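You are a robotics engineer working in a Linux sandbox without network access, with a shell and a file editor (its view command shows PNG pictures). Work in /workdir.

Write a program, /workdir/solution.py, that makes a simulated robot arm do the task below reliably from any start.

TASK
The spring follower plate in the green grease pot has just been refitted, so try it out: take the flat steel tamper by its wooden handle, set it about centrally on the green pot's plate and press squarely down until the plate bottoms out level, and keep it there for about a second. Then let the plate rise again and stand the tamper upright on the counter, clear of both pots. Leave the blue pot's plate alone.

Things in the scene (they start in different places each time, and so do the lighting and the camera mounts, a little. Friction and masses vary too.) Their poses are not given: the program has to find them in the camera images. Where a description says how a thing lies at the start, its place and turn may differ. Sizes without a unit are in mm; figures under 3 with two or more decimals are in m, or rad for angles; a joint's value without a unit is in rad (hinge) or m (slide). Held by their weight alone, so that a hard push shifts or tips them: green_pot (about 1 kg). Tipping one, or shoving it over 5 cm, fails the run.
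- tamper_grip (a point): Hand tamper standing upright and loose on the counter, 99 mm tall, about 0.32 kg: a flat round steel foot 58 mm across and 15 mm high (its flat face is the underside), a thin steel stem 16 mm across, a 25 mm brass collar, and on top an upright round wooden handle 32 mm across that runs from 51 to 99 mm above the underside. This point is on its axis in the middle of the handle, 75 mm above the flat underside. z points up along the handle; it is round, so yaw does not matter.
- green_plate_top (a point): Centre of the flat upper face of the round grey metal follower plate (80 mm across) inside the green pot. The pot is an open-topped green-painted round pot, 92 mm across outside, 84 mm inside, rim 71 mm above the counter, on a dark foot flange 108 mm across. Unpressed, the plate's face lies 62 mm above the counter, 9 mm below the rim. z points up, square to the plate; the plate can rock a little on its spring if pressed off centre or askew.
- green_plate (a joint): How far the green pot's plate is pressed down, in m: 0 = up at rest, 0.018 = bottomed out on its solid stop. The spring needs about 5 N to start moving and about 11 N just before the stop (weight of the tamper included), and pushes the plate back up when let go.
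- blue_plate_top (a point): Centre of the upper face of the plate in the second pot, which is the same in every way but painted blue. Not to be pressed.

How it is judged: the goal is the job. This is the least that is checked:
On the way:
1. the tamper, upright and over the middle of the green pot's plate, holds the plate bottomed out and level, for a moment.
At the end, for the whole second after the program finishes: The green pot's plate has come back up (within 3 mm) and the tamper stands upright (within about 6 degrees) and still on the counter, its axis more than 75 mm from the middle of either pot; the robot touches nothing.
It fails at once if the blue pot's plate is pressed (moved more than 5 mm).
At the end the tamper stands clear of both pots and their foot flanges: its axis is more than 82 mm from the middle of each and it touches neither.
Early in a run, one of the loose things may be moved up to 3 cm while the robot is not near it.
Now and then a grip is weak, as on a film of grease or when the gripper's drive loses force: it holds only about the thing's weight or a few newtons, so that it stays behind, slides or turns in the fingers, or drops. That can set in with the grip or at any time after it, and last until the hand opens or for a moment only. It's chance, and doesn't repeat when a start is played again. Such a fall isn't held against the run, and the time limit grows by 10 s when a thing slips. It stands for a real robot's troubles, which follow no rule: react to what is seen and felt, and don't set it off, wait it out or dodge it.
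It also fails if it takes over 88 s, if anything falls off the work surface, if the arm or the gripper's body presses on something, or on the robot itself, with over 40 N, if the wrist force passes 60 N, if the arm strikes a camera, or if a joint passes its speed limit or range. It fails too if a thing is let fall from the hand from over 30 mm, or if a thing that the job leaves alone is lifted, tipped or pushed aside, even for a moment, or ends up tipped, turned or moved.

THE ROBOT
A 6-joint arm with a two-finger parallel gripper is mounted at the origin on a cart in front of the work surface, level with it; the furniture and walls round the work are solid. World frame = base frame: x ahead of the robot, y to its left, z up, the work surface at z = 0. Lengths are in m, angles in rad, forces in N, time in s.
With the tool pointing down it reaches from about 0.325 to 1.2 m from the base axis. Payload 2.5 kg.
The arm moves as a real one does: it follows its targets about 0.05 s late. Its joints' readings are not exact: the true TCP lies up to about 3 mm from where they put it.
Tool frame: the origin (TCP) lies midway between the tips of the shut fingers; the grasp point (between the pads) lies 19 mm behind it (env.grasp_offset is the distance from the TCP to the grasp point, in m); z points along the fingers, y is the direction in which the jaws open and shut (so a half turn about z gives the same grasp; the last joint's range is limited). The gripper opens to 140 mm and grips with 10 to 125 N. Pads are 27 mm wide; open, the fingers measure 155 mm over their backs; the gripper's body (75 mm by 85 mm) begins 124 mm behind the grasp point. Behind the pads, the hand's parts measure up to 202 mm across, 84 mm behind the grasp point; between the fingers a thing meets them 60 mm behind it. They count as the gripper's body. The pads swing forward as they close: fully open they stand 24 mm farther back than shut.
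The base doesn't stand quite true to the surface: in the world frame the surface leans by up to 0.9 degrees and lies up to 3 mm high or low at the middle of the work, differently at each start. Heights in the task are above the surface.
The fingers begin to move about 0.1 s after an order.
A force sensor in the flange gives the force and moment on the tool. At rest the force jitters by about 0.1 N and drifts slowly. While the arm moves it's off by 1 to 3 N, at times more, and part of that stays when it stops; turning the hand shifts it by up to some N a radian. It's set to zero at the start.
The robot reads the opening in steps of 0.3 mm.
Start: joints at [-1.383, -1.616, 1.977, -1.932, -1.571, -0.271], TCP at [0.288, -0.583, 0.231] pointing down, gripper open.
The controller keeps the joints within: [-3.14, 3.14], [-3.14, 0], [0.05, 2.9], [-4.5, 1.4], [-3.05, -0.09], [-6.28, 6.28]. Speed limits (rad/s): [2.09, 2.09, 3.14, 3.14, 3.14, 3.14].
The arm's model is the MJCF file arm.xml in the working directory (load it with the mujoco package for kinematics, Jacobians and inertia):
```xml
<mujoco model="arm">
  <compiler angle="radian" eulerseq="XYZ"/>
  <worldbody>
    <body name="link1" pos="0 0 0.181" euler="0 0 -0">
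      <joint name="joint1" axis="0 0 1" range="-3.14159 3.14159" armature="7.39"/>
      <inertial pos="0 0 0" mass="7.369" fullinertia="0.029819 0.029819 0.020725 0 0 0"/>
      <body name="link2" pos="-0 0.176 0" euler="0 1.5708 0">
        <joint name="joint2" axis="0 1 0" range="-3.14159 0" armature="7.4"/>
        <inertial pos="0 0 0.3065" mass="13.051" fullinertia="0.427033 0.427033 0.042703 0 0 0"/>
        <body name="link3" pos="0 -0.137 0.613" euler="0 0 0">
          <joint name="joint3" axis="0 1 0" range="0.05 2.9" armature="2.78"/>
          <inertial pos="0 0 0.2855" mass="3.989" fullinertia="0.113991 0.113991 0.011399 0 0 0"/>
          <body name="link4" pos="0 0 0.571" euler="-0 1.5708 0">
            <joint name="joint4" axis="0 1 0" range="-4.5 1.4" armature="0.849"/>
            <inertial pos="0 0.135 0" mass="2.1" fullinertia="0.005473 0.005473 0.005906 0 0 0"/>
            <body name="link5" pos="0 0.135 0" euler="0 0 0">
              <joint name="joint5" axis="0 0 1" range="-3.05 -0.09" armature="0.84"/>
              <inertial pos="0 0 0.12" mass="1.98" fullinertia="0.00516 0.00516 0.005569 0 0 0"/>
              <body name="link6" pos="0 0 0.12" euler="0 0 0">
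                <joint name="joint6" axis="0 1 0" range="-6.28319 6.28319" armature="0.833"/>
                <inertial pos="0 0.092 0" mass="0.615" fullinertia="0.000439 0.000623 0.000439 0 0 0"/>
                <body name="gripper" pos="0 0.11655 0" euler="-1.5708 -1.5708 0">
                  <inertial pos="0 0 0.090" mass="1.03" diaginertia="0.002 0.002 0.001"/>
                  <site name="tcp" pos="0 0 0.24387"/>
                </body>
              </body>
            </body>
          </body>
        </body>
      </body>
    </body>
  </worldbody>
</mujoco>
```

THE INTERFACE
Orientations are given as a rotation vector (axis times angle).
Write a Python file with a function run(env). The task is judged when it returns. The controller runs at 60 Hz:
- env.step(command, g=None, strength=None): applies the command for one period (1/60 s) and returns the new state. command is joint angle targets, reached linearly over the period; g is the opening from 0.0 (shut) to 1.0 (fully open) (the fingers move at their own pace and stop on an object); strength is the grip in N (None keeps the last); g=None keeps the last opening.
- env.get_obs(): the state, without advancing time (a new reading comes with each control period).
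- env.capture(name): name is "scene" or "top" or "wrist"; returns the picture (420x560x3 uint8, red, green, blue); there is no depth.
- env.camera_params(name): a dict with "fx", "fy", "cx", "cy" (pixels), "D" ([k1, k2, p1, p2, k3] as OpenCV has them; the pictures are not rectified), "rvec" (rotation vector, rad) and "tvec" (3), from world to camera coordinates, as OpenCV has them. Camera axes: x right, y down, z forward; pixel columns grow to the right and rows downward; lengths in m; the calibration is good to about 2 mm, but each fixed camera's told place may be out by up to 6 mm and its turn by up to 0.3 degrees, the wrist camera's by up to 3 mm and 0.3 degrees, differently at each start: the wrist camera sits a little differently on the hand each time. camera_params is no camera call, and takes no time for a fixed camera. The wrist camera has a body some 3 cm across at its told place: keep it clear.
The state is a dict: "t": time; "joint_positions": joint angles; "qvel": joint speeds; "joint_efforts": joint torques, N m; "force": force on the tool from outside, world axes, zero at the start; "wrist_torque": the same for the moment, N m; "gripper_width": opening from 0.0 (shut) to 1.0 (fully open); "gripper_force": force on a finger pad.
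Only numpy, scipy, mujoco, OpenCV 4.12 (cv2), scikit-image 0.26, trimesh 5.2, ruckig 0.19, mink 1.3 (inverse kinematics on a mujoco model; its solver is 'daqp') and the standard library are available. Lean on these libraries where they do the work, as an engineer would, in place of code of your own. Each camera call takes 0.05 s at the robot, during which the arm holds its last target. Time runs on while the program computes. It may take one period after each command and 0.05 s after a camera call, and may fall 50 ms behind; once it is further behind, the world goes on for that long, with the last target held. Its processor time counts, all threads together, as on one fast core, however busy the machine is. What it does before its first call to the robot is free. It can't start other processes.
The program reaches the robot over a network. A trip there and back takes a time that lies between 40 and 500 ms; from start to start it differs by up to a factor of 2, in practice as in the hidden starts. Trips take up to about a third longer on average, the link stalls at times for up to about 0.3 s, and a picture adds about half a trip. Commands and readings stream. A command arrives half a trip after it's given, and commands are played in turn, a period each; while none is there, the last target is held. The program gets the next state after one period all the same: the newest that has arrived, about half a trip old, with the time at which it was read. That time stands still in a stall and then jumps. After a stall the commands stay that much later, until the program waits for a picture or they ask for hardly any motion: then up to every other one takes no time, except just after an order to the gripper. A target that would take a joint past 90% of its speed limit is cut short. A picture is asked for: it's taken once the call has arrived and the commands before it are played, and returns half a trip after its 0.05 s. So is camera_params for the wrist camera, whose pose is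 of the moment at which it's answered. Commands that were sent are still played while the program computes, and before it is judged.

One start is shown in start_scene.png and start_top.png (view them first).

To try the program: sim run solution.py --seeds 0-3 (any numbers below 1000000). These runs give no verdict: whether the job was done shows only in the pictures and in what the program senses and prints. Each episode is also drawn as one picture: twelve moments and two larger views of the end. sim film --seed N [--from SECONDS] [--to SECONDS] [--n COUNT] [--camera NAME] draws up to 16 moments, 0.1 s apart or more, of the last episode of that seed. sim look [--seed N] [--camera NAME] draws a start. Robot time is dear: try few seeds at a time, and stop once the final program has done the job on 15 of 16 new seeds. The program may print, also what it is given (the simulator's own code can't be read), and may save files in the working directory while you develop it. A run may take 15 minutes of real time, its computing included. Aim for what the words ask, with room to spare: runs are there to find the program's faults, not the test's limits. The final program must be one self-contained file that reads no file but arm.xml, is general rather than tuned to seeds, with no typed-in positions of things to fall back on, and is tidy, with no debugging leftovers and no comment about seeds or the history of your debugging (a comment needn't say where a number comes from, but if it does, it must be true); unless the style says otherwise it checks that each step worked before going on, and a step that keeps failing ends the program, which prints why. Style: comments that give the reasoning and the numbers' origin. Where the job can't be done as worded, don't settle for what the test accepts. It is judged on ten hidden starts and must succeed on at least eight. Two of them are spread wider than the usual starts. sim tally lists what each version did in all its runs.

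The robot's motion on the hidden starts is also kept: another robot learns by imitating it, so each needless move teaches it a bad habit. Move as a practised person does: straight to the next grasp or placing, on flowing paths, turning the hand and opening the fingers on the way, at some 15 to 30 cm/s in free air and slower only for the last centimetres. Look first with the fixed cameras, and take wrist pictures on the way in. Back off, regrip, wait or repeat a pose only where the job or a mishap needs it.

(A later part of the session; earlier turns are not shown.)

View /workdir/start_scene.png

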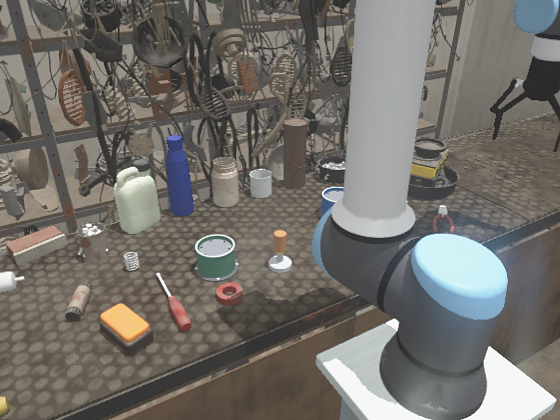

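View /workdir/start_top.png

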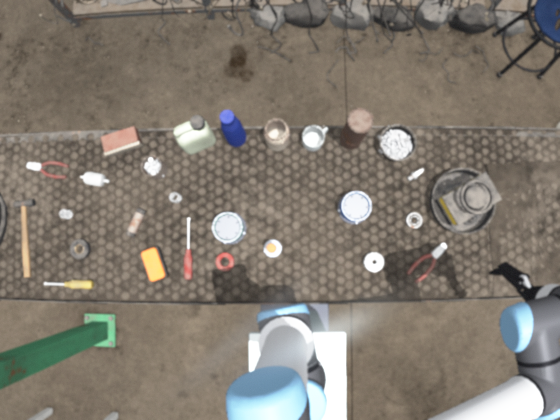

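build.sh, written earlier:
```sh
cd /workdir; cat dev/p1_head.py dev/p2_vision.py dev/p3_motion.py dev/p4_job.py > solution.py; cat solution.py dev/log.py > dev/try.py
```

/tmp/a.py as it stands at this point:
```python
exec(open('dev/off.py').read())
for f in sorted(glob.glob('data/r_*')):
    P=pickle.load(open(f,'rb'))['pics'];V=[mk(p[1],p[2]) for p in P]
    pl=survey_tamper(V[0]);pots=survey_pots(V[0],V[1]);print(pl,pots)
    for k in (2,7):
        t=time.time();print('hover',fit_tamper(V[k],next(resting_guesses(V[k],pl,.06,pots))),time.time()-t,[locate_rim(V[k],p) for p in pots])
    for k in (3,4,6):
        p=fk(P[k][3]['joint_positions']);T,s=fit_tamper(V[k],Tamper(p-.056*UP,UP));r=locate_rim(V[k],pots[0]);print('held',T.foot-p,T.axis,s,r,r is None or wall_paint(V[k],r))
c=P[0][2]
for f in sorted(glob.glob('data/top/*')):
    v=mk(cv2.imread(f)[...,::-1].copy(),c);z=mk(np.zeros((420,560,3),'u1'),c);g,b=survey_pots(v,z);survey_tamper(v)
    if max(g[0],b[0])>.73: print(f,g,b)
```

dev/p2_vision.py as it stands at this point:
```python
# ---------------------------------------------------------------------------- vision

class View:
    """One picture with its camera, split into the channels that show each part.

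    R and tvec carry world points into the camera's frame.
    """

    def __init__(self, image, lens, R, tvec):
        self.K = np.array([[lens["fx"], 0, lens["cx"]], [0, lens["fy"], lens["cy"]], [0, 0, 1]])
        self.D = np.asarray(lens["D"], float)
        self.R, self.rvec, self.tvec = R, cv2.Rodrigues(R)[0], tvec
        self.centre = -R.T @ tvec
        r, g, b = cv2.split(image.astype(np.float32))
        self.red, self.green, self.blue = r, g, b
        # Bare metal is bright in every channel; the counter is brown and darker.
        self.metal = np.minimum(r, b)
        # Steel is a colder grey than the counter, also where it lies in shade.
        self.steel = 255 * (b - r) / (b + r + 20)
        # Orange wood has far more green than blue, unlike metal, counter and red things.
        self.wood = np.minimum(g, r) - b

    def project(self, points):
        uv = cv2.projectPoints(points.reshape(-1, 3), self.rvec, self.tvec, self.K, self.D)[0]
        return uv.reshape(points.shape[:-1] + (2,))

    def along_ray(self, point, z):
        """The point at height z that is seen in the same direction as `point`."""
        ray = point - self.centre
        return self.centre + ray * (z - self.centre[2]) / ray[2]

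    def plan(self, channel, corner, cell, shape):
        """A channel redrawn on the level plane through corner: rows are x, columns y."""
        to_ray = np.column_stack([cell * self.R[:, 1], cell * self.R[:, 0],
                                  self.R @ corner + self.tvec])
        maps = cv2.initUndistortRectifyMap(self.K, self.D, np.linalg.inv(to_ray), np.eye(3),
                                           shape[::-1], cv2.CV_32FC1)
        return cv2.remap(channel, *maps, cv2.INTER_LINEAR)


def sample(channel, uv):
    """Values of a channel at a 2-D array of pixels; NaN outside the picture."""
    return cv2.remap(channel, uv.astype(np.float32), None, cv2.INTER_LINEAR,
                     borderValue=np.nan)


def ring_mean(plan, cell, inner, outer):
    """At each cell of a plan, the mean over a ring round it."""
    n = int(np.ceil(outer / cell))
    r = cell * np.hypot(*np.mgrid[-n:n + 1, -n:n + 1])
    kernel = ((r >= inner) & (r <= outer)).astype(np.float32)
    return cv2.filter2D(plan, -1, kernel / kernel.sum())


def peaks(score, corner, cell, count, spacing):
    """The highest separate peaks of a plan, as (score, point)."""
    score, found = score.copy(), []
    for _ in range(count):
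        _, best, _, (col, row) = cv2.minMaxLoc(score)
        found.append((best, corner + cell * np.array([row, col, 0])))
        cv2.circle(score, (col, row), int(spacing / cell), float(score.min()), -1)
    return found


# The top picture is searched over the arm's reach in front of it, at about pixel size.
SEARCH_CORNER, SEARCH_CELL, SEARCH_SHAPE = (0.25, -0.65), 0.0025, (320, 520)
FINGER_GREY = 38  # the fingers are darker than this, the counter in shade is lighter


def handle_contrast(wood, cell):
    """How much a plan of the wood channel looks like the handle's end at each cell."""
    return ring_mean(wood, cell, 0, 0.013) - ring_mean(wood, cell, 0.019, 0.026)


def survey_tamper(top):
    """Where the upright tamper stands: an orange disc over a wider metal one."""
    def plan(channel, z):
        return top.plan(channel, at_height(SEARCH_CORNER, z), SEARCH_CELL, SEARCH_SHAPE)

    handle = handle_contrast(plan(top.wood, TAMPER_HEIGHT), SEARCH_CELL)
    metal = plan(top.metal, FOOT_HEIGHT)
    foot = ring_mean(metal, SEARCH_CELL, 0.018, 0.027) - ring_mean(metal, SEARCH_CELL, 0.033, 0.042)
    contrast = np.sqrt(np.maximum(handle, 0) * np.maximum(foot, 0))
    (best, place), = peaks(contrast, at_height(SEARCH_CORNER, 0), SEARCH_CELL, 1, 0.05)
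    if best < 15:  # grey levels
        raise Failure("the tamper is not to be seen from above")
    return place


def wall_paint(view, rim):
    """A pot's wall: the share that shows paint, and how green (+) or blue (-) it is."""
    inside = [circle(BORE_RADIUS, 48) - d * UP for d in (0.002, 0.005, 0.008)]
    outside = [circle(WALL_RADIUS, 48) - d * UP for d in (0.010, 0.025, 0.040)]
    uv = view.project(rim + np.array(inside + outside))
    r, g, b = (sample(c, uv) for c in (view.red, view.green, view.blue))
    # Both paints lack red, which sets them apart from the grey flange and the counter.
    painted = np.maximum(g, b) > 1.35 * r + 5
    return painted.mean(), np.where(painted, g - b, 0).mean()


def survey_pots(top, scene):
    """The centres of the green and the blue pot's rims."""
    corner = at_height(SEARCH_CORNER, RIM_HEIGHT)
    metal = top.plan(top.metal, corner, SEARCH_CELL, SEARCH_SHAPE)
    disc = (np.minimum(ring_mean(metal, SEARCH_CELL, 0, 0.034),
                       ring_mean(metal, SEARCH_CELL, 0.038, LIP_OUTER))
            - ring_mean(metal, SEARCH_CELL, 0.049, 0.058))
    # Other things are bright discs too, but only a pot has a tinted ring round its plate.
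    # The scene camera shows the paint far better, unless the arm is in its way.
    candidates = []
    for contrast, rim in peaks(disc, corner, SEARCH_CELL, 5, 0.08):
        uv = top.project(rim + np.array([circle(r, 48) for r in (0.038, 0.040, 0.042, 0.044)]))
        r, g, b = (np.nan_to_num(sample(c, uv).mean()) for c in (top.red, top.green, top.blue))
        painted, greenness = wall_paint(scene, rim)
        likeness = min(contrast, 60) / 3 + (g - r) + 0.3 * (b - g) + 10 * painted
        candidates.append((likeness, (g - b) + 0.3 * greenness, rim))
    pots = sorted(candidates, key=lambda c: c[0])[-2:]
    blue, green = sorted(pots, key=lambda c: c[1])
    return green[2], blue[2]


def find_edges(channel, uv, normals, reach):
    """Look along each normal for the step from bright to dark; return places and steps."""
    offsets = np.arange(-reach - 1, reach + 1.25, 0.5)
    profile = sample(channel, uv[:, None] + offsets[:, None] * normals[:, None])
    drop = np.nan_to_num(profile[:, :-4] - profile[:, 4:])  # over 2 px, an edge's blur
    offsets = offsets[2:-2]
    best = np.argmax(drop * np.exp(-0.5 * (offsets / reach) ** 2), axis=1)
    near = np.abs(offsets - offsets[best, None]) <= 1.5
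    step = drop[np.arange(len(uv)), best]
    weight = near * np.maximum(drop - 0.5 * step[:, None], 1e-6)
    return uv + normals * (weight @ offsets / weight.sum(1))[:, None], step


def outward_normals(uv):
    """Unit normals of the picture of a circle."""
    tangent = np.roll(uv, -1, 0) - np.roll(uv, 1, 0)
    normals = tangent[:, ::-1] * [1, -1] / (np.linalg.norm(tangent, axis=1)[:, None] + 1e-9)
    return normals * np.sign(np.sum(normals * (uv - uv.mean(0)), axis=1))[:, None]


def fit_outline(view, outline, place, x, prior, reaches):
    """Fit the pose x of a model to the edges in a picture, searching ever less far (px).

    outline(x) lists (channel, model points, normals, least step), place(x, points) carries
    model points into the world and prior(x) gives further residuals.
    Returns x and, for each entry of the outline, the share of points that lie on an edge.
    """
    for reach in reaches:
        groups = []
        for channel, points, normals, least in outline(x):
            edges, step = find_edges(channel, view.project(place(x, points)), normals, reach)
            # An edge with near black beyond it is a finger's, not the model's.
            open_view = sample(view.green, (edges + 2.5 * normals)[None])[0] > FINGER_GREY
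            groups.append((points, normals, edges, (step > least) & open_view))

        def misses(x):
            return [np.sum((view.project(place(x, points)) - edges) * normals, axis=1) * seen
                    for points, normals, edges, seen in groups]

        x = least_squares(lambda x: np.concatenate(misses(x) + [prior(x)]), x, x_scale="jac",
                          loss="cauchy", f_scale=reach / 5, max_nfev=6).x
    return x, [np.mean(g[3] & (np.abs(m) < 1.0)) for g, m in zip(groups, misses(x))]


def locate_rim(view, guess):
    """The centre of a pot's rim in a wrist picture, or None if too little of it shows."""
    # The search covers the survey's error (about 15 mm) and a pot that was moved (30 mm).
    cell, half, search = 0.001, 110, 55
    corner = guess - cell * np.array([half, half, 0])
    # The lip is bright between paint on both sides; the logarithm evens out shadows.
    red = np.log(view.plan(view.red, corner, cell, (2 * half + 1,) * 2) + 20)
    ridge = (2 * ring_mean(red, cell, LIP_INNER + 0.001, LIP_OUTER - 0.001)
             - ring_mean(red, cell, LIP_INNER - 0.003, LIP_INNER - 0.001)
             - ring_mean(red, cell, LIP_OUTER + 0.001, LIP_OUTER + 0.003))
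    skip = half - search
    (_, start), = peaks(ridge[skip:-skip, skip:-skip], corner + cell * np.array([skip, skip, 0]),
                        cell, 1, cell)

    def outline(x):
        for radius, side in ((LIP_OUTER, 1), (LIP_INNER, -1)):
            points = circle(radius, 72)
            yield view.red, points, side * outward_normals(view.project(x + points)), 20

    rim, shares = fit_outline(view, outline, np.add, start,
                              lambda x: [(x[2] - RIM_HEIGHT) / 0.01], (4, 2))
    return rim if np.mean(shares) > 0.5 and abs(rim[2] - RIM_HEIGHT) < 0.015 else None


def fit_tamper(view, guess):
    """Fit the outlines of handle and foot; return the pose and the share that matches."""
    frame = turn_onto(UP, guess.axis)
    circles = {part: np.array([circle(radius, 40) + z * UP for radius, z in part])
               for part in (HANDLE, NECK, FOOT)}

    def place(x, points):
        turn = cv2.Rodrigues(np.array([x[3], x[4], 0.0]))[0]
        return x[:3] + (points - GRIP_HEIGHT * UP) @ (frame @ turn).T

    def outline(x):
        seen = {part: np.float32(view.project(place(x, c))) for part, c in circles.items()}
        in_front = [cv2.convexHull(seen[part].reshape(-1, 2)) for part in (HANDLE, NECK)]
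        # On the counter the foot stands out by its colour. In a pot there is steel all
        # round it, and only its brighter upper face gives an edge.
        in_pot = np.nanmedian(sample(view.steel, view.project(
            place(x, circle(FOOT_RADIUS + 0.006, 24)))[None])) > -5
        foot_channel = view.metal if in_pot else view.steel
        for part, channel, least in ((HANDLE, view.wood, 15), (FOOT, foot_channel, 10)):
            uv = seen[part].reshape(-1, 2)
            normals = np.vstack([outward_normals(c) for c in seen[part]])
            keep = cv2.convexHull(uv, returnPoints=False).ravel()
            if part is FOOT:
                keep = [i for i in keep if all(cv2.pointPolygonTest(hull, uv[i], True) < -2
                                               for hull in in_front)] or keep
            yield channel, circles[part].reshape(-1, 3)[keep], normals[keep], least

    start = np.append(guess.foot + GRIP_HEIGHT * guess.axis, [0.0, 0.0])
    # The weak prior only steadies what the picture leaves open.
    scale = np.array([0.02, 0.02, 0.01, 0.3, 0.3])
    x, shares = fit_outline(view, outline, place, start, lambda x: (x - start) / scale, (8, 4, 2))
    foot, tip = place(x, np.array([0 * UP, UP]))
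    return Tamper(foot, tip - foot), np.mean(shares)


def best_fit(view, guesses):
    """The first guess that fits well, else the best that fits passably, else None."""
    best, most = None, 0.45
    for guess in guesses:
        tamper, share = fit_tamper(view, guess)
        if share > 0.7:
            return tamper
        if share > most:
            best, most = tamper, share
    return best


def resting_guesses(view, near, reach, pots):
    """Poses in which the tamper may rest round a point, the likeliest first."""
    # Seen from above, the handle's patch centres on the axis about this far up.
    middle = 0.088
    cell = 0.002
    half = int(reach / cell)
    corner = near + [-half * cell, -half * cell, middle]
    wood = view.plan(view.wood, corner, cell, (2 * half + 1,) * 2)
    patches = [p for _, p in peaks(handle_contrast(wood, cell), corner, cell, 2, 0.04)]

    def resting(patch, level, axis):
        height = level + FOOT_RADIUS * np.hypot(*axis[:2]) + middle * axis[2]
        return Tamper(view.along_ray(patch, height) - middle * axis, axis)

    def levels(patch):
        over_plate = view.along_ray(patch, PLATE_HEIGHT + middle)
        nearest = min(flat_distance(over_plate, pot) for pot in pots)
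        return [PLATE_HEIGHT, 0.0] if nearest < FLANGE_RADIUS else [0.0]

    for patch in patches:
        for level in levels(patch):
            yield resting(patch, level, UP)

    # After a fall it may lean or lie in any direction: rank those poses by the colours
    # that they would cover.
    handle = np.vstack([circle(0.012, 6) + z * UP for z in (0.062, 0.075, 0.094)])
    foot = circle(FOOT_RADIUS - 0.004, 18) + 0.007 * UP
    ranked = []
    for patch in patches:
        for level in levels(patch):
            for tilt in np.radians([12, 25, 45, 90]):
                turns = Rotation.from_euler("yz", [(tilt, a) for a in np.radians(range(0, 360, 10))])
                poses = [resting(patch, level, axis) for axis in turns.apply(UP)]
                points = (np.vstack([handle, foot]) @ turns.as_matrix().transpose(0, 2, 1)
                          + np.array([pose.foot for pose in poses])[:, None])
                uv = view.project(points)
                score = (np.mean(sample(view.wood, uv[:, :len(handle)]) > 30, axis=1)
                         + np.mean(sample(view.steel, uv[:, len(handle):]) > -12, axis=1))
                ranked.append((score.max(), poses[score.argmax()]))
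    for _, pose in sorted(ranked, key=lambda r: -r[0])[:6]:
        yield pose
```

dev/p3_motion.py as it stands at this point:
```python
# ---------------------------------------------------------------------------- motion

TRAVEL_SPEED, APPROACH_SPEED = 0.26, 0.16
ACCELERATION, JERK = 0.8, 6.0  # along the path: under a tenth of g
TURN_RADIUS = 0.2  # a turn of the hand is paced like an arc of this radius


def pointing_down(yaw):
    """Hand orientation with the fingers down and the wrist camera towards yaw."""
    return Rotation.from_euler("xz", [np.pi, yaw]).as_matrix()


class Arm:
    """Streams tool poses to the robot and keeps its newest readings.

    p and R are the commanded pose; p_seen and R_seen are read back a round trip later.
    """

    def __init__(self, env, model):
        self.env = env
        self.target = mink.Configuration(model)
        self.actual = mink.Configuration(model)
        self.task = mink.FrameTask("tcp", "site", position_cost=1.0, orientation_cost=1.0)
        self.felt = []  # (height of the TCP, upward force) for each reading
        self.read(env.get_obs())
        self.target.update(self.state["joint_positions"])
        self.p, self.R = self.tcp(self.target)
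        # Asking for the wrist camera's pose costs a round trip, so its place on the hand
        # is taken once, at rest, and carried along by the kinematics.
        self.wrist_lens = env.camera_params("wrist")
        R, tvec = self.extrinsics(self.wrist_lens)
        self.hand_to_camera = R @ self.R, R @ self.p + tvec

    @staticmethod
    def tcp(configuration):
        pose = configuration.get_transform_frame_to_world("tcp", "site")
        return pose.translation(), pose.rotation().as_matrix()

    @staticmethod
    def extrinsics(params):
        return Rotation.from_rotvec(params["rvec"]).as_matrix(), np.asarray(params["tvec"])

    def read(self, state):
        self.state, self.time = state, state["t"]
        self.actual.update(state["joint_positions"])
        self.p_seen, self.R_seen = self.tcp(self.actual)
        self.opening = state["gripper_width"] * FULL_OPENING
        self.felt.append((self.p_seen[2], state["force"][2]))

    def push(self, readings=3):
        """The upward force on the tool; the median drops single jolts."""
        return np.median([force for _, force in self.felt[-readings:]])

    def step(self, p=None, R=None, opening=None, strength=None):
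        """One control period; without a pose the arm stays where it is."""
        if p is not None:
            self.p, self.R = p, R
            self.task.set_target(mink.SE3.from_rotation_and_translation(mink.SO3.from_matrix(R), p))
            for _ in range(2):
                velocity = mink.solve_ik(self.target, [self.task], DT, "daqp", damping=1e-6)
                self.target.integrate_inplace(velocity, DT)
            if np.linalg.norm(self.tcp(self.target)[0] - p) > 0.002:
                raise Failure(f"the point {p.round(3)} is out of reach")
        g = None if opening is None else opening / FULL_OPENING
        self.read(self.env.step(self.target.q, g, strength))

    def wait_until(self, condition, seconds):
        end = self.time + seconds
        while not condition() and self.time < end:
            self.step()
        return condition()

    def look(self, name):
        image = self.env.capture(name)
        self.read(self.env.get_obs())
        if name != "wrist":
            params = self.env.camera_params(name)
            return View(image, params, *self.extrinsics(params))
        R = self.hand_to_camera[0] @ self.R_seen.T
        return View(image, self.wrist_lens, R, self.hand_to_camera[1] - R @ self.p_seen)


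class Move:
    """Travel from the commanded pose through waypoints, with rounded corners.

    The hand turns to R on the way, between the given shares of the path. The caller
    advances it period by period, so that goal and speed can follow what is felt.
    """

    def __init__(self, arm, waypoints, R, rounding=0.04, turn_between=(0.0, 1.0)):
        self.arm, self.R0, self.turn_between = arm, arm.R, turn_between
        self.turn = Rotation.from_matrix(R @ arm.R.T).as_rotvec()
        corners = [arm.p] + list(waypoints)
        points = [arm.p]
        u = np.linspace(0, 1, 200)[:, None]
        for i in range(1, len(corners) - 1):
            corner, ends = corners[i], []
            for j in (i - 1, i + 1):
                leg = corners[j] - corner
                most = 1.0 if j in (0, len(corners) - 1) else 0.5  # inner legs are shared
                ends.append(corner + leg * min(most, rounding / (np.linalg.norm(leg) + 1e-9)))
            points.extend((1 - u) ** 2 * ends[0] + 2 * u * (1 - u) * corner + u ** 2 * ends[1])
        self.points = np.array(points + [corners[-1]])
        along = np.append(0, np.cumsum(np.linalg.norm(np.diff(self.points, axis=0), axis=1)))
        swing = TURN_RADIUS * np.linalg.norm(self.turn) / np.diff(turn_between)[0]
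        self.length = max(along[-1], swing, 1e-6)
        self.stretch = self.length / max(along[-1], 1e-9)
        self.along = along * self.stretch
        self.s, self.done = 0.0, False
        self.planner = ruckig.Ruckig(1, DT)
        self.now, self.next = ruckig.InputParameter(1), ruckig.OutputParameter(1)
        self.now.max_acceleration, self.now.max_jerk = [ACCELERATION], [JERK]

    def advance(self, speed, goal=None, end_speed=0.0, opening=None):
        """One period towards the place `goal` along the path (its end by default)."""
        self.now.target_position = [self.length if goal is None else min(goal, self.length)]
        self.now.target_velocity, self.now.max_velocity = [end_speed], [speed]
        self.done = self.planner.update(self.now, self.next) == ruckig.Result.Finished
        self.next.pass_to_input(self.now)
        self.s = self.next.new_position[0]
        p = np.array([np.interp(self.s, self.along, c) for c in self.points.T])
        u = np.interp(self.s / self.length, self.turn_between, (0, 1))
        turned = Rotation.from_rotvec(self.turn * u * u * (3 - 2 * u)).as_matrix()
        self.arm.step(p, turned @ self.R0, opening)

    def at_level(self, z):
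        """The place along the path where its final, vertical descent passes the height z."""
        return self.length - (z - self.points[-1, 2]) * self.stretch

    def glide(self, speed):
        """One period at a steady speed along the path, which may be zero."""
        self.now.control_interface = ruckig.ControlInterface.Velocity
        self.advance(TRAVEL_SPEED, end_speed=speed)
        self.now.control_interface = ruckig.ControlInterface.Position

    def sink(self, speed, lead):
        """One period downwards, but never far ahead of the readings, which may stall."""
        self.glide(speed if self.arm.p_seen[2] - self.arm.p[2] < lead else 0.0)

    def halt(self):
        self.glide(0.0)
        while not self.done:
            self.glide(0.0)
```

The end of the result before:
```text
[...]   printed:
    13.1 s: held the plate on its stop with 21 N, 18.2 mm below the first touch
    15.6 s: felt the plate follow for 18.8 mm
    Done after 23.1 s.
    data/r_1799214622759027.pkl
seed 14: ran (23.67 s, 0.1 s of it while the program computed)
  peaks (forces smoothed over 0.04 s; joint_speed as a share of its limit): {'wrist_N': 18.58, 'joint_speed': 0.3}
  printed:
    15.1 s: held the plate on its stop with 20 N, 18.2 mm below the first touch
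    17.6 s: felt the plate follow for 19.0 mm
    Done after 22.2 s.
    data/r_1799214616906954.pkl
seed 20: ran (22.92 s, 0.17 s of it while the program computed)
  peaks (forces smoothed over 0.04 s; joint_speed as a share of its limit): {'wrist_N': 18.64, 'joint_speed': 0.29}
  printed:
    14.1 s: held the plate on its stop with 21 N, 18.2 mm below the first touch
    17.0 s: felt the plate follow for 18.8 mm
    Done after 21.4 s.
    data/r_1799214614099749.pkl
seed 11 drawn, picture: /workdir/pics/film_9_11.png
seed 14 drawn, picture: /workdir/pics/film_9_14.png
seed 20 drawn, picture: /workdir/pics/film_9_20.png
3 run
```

```bash
cd /workdir; python dev/plot.py data/r_1799214622759027.pkl
```

View /tmp/plot.png

View /tmp/pics.png

View /workdir/pics/film_9_14.png

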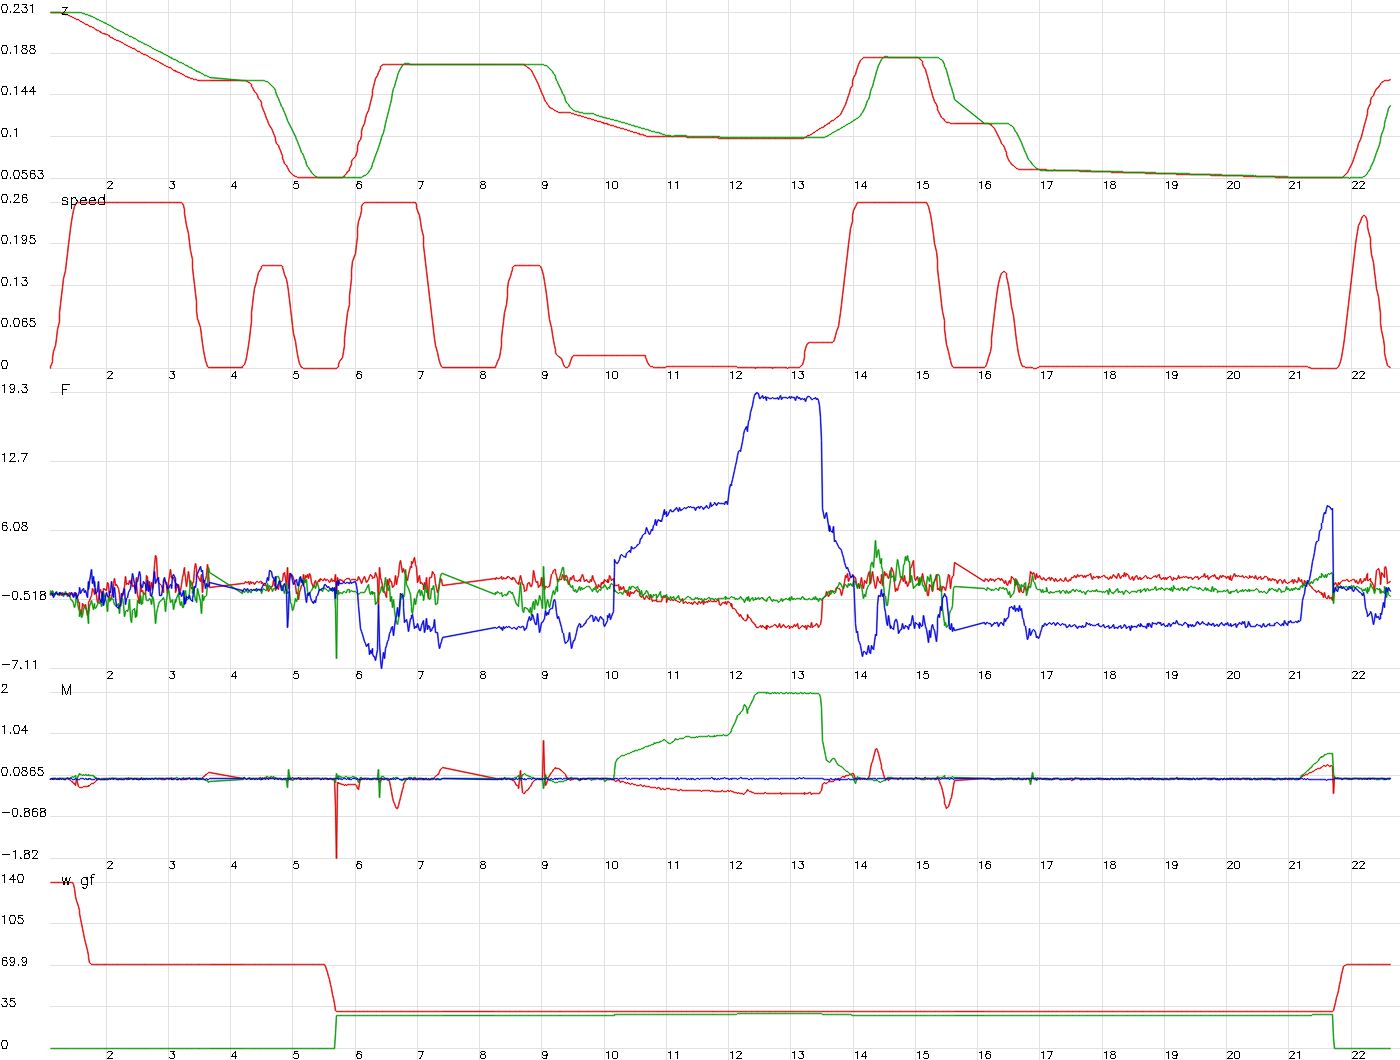

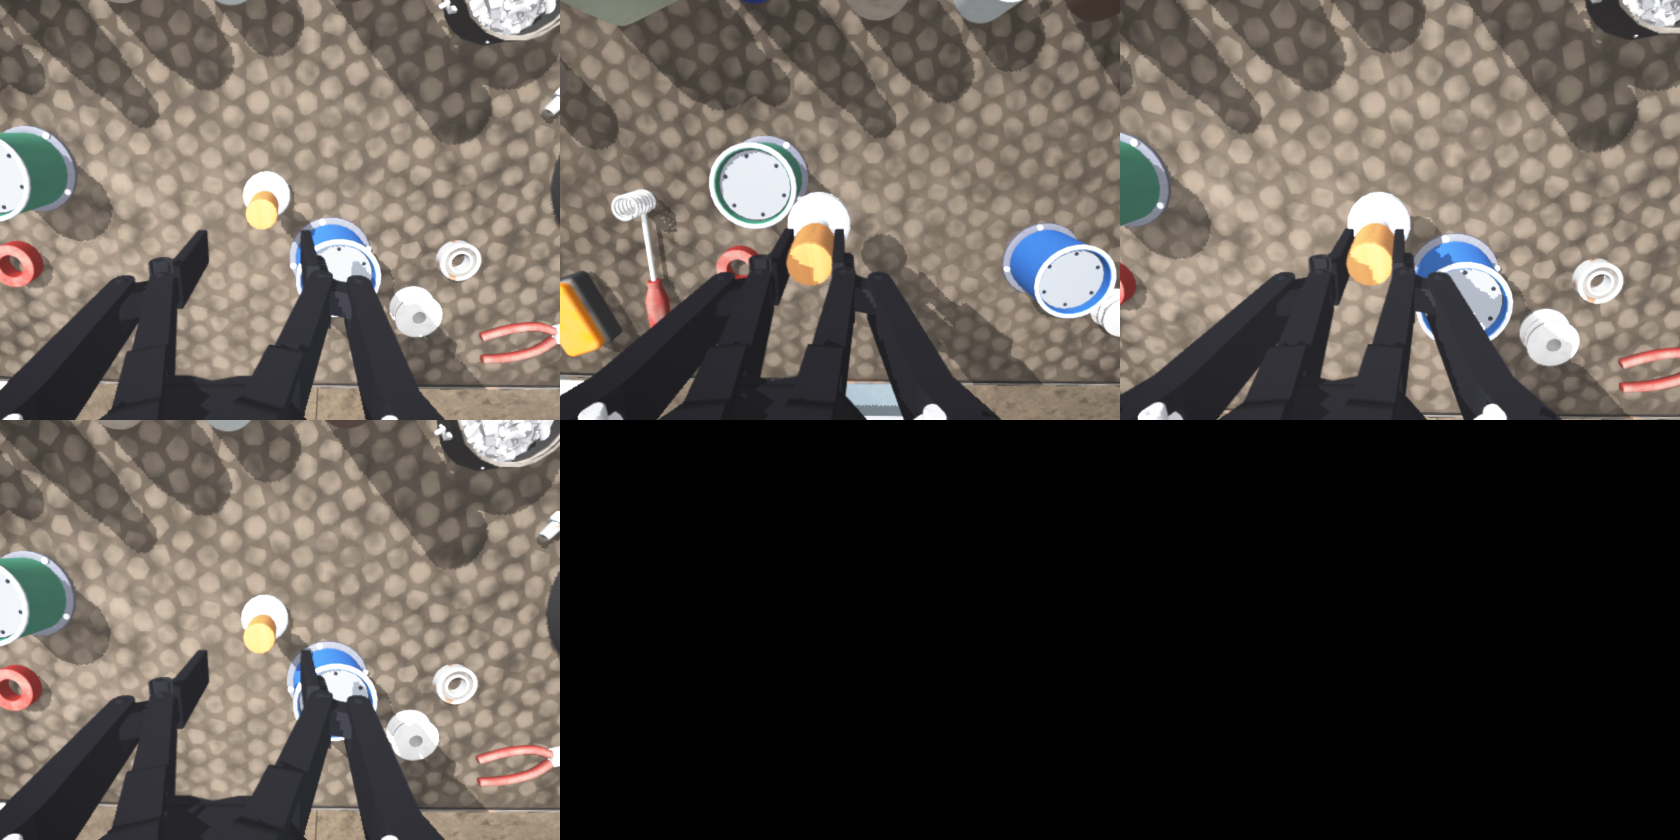

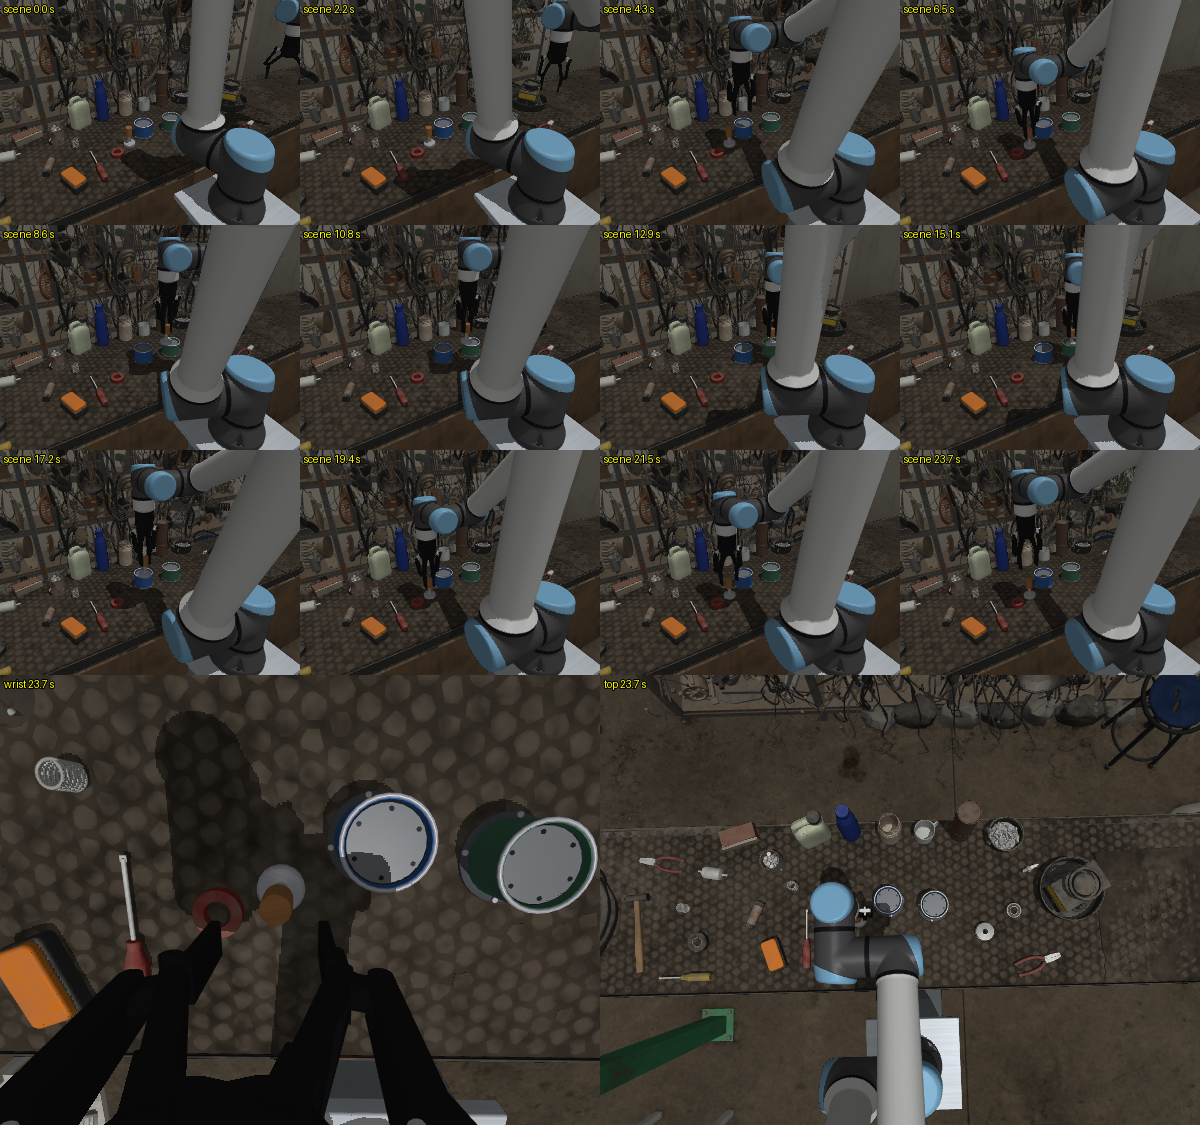

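```bash
cd /workdir; cat >> dev/off.py <<'E'
import mujoco
m=mujoco.MjModel.from_xml_path('arm.xml');cfg=mink.Configuration(m)
def pose(q): cfg.update(q);return Arm.tcp(cfg)
c0=pickle.load(open(sorted(glob.glob('data/start*'))[0],'rb'));p0,R0=pose(c0['obs']['joint_positions']);Rc,tc=Arm.extrinsics(c0['wrist'][1]);H=Rc@R0,Rc@p0+tc
def wv(pic):
    p,R=pose(pic[3]['joint_positions']);Rw=H[0]@R.T;v=View(pic[1],c0['wrist'][1],Rw,H[1]-Rw@p);v.image=pic[1];v.p,v.Rt=p,R;v.w=pic[3]['gripper_width']*140;v.t=pic[3]['t'];return v
def crop(v,T,n=60,k=4):
    pts=T.foot+np.array([circle(r,40)+z*UP for r,z in HANDLE+FOOT])@turn_onto(UP,T.axis).T
    u=np.clip(np.int32(v.project(T.foot+.06*T.axis)),n,[560-n,420-n]);im=cv2.resize(v.image[u[1]-n:u[1]+n,u[0]-n:u[0]+n,::-1],None,fx=k,fy=k,interpolation=cv2.INTER_NEAREST)
    for p in v.project(pts.reshape(-1,3)): cv2.circle(im,np.int32((p-u+n+.5)*k),1,(0,0,255),-1)
    return im
def sheet(ims,n=4):
    ims=ims+[ims[0]*0]*(-len(ims)%n);cv2.imwrite('/tmp/a.png',np.vstack([np.hstack(ims[i:i+n]) for i in range(0,len(ims),n)]))
E
cat > dev/held.py <<'E'
exec(open('dev/off.py').read())
ims=[]
for f in sorted(glob.glob('data/r_*')):
    d=pickle.load(open(f,'rb'));V=[wv(p) for p in d['pics'] if p[0]=='wrist']
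    T0=best_fit(V[0],resting_guesses(V[0],at_height(V[0].p,0),.06,[np.zeros(3)]))
    i=next(i for i,l in enumerate(d['log']) if l[2]['gripper_force']>10);pg=fk(d['log'][i][2]['joint_positions']);e=T0.foot+.075*T0.axis-.075*UP-pg
    print(f,e*1e3,T0.foot[2]*1e3,T0.axis)
    for v in V[1:]:
        if v.w<35:
            T,s=fit_tamper(v,Tamper(v.p+e,UP));print('   ',(T.foot-v.p-e)*1e3,np.degrees(T.axis[:2]),round(s,2));ims.append(crop(v,T,k=3))
sheet(ims[-16:])
E
python dev/held.py
```

View /tmp/a.png

```text
data/r_1799214044103969.pkl [ -0.092    0.0924 -56.0947] -0.036051528461131244 [ 0.0006 -0.01    0.9999]
    [  2.82     0.2621 -15.9319] [-4.5333  0.2977] 0.61
    [-0.6572  0.5835 -7.0778] [ 0.7552 -0.4895] 0.71
    [ 0.4375  0.2847 -8.0094] [-0.2387 -0.38  ] 0.76
data/r_1799214053636307.pkl [  0.0716  -0.107  -55.7744] 0.2212966305823738 [ 0.0103 -0.0107  0.9999]
    [-3.1457  0.3162  2.981 ] [ 3.4712 -0.8546] 0.64
    [-4.207   0.3884  1.8386] [ 3.6268 -0.875 ] 0.66
    [-1.1461 -0.0226 -0.044 ] [ 1.1239 -0.4157] 0.71
data/r_1799214614099749.pkl [ -0.0446   0.0305 -56.2497] -1.3278721109530323 [-0.0027 -0.0015  1.    ]
    [ 0.2485 -0.1478  1.1154] [ 0.5577 -0.0602] 0.71
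    [ 0.4584 -0.2857  0.9183] [0.3278 0.0466] 0.87
data/r_1799214616906954.pkl [  0.0499  -0.0109 -56.1427] -1.1637278291043163 [ 0.007 -0.     1.   ]
    [-0.6004 -0.3261 -0.1885] [ 0.5529 -0.2988] 0.86
    [-0.7056 -0.3132 -0.9198] [ 0.5098 -0.3069] 0.86
    [-0.5979 -0.3382 -0.4272] [ 0.4787 -0.2443] 0.85
    [-0.5234 -0.3585  0.1288] [ 0.6802 -0.2565] 0.79
data/r_1799214622759027.pkl [  0.036   -0.0356 -56.1448] 0.6455704388772521 [0.0091 0.0048 0.9999]
    [-2.1176 -1.0263 -7.2651] [-0.0379  0.0621] 0.67
    [-1.5042 -0.5935 -4.857 ] [ 0.3048 -0.3223] 0.77
```

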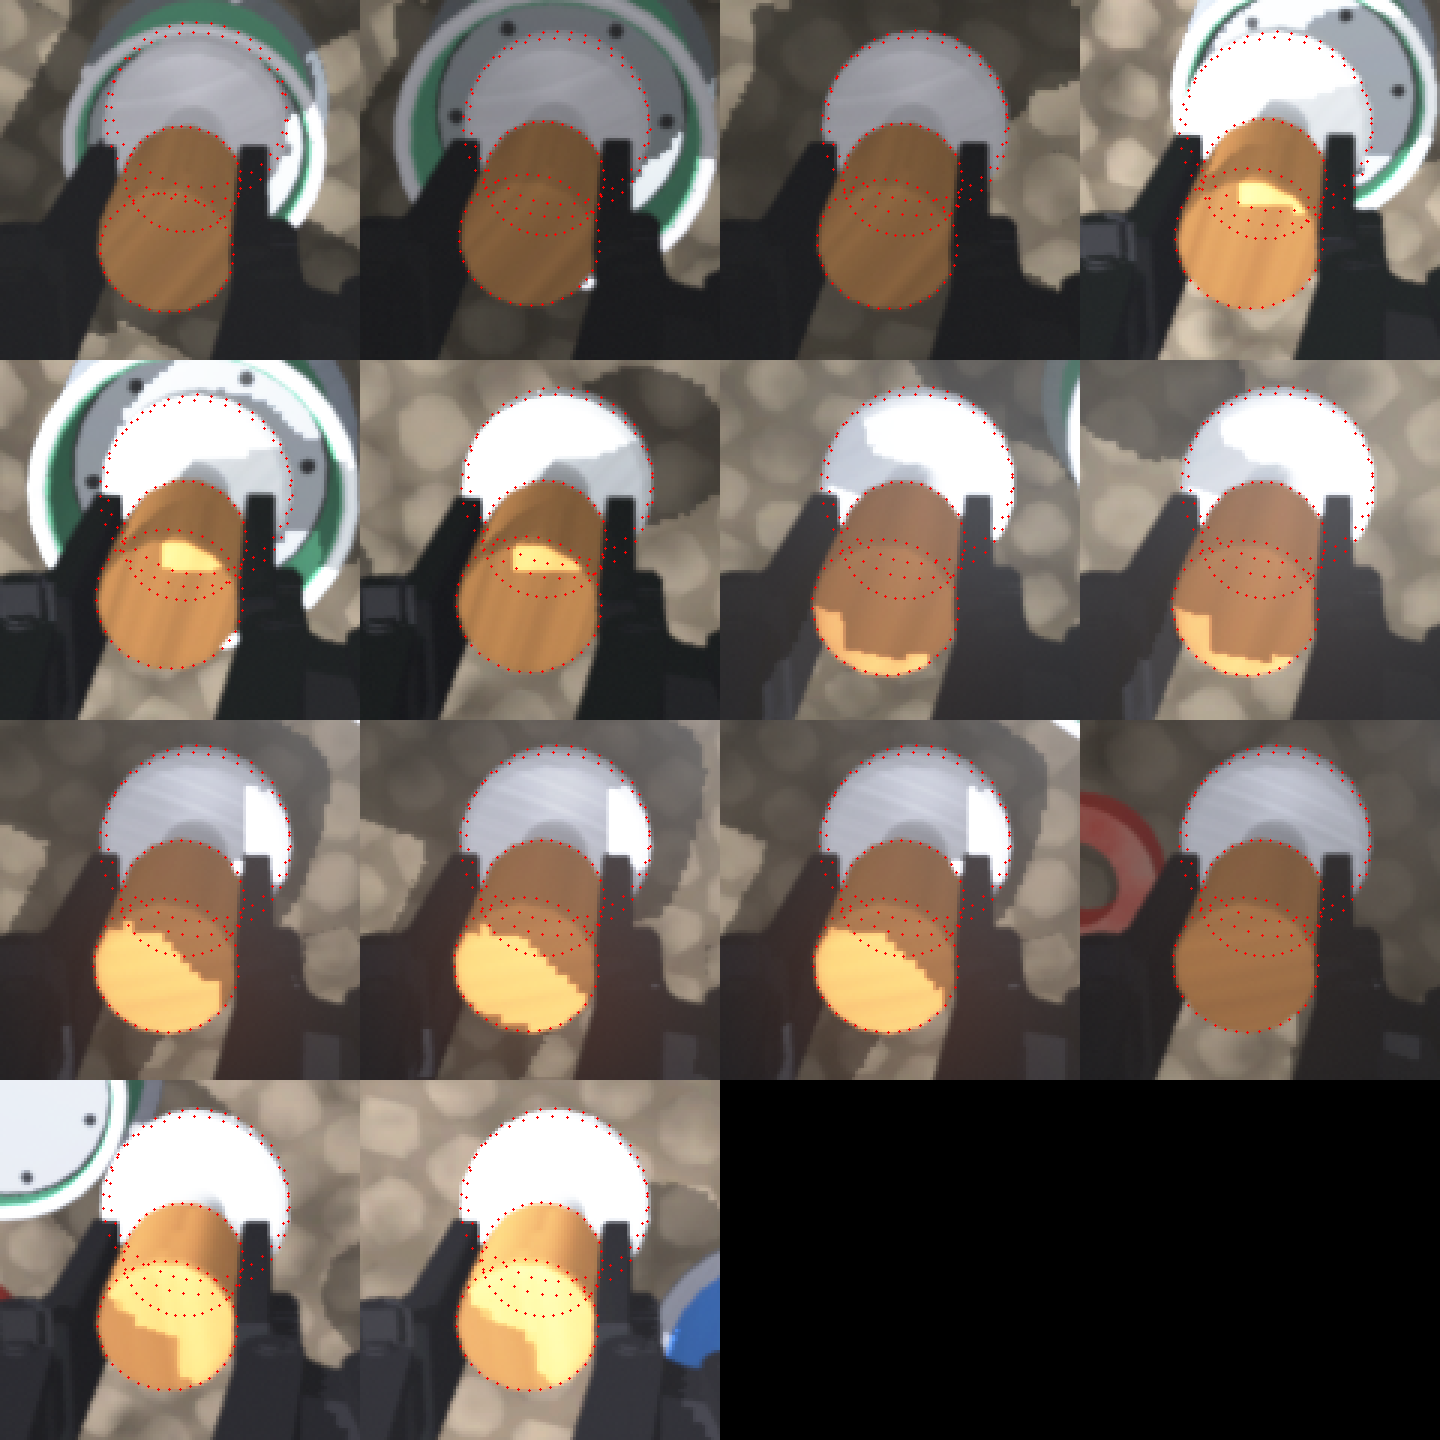

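```bash
cd /workdir; python - <<'E'
s=open('dev/p2_vision.py').read()
s=s.replace('''    R and tvec carry world points into the camera's frame.
    """

    def __init__(self, image, lens, R, tvec):
''','''    R and tvec carry world points into the camera's frame. For the wrist camera, `hand`
    is the tool's position, orientation and opening.
    """

    def __init__(self, image, lens, R, tvec, hand=None):
        self.hand = hand
''')
s=s.replace('''    def along_ray''','''    def behind_fingers(self, points):
        """Which points the fingers hide, taken as slabs of the pads' width and a margin."""
        p, R, opening = self.hand
        steps = np.linspace(0.01, 0.7, 40)[:, None, None]
        x, y, z = np.moveaxis((points + steps * (self.centre - points) - p) @ R, -1, 0)
        outside_pad = np.abs(y) - opening / 2
        thickness = 0.010 + 0.6 * np.maximum(-z - 0.04, 0)  # the links spread above the pads
        return np.any((np.abs(x) < 0.017) & (z < 0.004)
                      & (outside_pad > -0.003) & (outside_pad < thickness), axis=0)

    def along_ray''')
s=s.replace('FINGER_GREY = 38  # the fingers are darker than this, the counter in shade is lighter\n','')
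s=s.replace('''            # An edge with near black beyond it is a finger's, not the model's.
            open_view = sample(view.green, (edges + 2.5 * normals)[None])[0] > FINGER_GREY
            groups.append((points, normals, edges, (step > least) & open_view))
''','''            in_view = ~view.behind_fingers(place(x, points))
            groups.append((points, normals, edges, in_view & (step > least)))
            # What the fingers hide is not held against the fit, up to half of the outline.
            counts.append(max(in_view.sum(), len(points) / 2))
''').replace("        groups = []\n","        groups, counts = [], []\n")
s=s.replace("    return x, [np.mean(g[3] & (np.abs(m) < 1.0)) for g, m in zip(groups, misses(x))]","""    return x, np.mean([np.sum(group[3] & (np.abs(miss) < 1.0)) / count
                       for group, miss, count in zip(groups, misses(x), counts)])""")
s=s.replace("Returns x and, for each entry of the outline, the share of points that lie on an edge.","Returns x and the share of the outline that lies on an edge.")
s=s.replace("rim, shares =","rim, share =").replace("x, shares =","x, share =").replace("np.mean(shares)","share")
open('dev/p2_vision.py','w').write(s)
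s=open('dev/p3_motion.py').read()
s=s.replace("        return View(image, self.wrist_lens, R, self.hand_to_camera[1] - R @ self.p_seen)","""        return View(image, self.wrist_lens, R, self.hand_to_camera[1] - R @ self.p_seen,
                    hand=(self.p_seen, self.R_seen, self.opening))""")
open('dev/p3_motion.py','w').write(s)
s=open('dev/off.py').read()
s=s.replace("H[1]-Rw@p);","H[1]-Rw@p,(p,R,pic[3]['gripper_width']*.14));")
open('dev/off.py','w').write(s)
E
sh dev/build.sh; python dev/held.py; python dev/plot.py data/r_1799214616906954.pkl; cat > /tmp/a.py <<'E'
exec(open('dev/off.py').read())
fo=S.fit_outline
def f2(*a):
    r=fo(*a);print('     ',r);return r
S.fit_outline=f2
d=pickle.load(open('data/r_1799214616906954.pkl','rb'));P=d['pics'];print([p[0] for p in P])
pots=survey_pots(mk(P[0][1],P[0][2]),mk(P[1][1],P[1][2]));print(pots)
for p in P:
    if p[0]=='wrist':
        v=wv(p);r=locate_rim(v,pots[0]);print(v.t,v.p,r,r is None or wall_paint(v,r))
E
python /tmp/a.py
```

View /tmp/pics.png

```text
data/r_1799214044103969.pkl [ -0.092    0.0924 -56.0947] -0.036051528461131244 [ 0.0006 -0.01    0.9999]
    [ 3.8754 -0.5292 -8.6958] [-3.3664  0.0352] 0.6
    [ -0.8778   0.5258 -10.1595] [ 0.8961 -0.3468] 0.75
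    [  1.5372  -0.0277 -11.5488] [-0.4628 -0.0041] 0.29
data/r_1799214053636307.pkl [  0.0716  -0.107  -55.7744] 0.2212966305823738 [ 0.0103 -0.0107  0.9999]
    [-2.7633  0.3724  4.6529] [ 3.6323 -1.344 ] 0.87
    [-3.7026  0.3997  4.3511] [ 4.0044 -1.3244] 0.89
    [-1.093  -0.1083  0.4681] [ 1.2331 -0.5063] 0.93
data/r_1799214614099749.pkl [ -0.0446   0.0305 -56.2497] -1.3278721109530323 [-0.0027 -0.0015  1.    ]
    [ 0.9588 -0.8508  4.8041] [ 1.3066 -0.0606] 0.87
    [ 0.8569 -0.7372  3.9939] [ 1.0874 -0.0682] 0.98
data/r_1799214616906954.pkl [  0.0499  -0.0109 -56.1427] -1.1637278291043163 [ 0.007 -0.     1.   ]
    [-0.2412 -0.5841  2.459 ] [ 1.1279 -0.4901] 1.0
    [-0.4298 -0.4242  1.0611] [ 0.9271 -0.7329] 1.0
    [-0.1806 -0.6098  2.6094] [ 1.1156 -0.4998] 1.0
    [-0.4085 -0.3929  1.0549] [ 0.8921 -0.4792] 1.0
data/r_1799214622759027.pkl [  0.036   -0.0356 -56.1448] 0.6455704388772521 [0.0091 0.0048 0.9999]
    [-1.7501 -0.9978 -5.3229] [ 0.2508 -0.3956] 0.85
    [-1.3054 -0.6991 -3.4703] [ 0.5366 -0.5814] 1.0
['top', 'scene', 'wrist', 'wrist', 'wrist', 'wrist', 'wrist', 'wrist']
(array([ 0.535 , -0.0775,  0.071 ]), array([0.5525, 0.0775, 0.071 ]))
      (array([ 0.5296, -0.0871,  0.0696]), np.float64(0.8888888888888888))
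4.9583 [0.505 0.18  0.159] [ 0.5296 -0.0871  0.0696] (np.float64(0.020833333333333332), np.float32(0.39612496))
      (array([ 0.5314, -0.0871,  0.0693]), np.float64(1.0))
8.5583 [ 0.4641 -0.0067  0.1759] [ 0.5314 -0.0871  0.0693] (np.float64(0.0), np.float32(0.0))
      (array([ 0.5313, -0.0872,  0.0695]), np.float64(1.0))
9.45 [0.4699 0.0123 0.1761] [ 0.5313 -0.0872  0.0695] (np.float64(0.0), np.float32(0.0))
      (array([ 0.5315, -0.0872,  0.0693]), np.float64(1.0))
10.3833 [ 0.4676 -0.0101  0.1769] [ 0.5315 -0.0872  0.0693] (np.float64(0.003472222222222222), np.float32(0.066840276))
      (array([ 0.5299, -0.0886,  0.0682]), np.float64(0.4722222222222222))
18.0583 [0.4939 0.1771 0.1052] None True
      (array([ 0.5293, -0.0872,  0.0692]), np.float64(0.9027777777777778))
22.2 [0.4936 0.1768 0.1578] [ 0.5293 -0.0872  0.0692] (np.float64(0.034722222222222224), np.float32(0.59644574))
```

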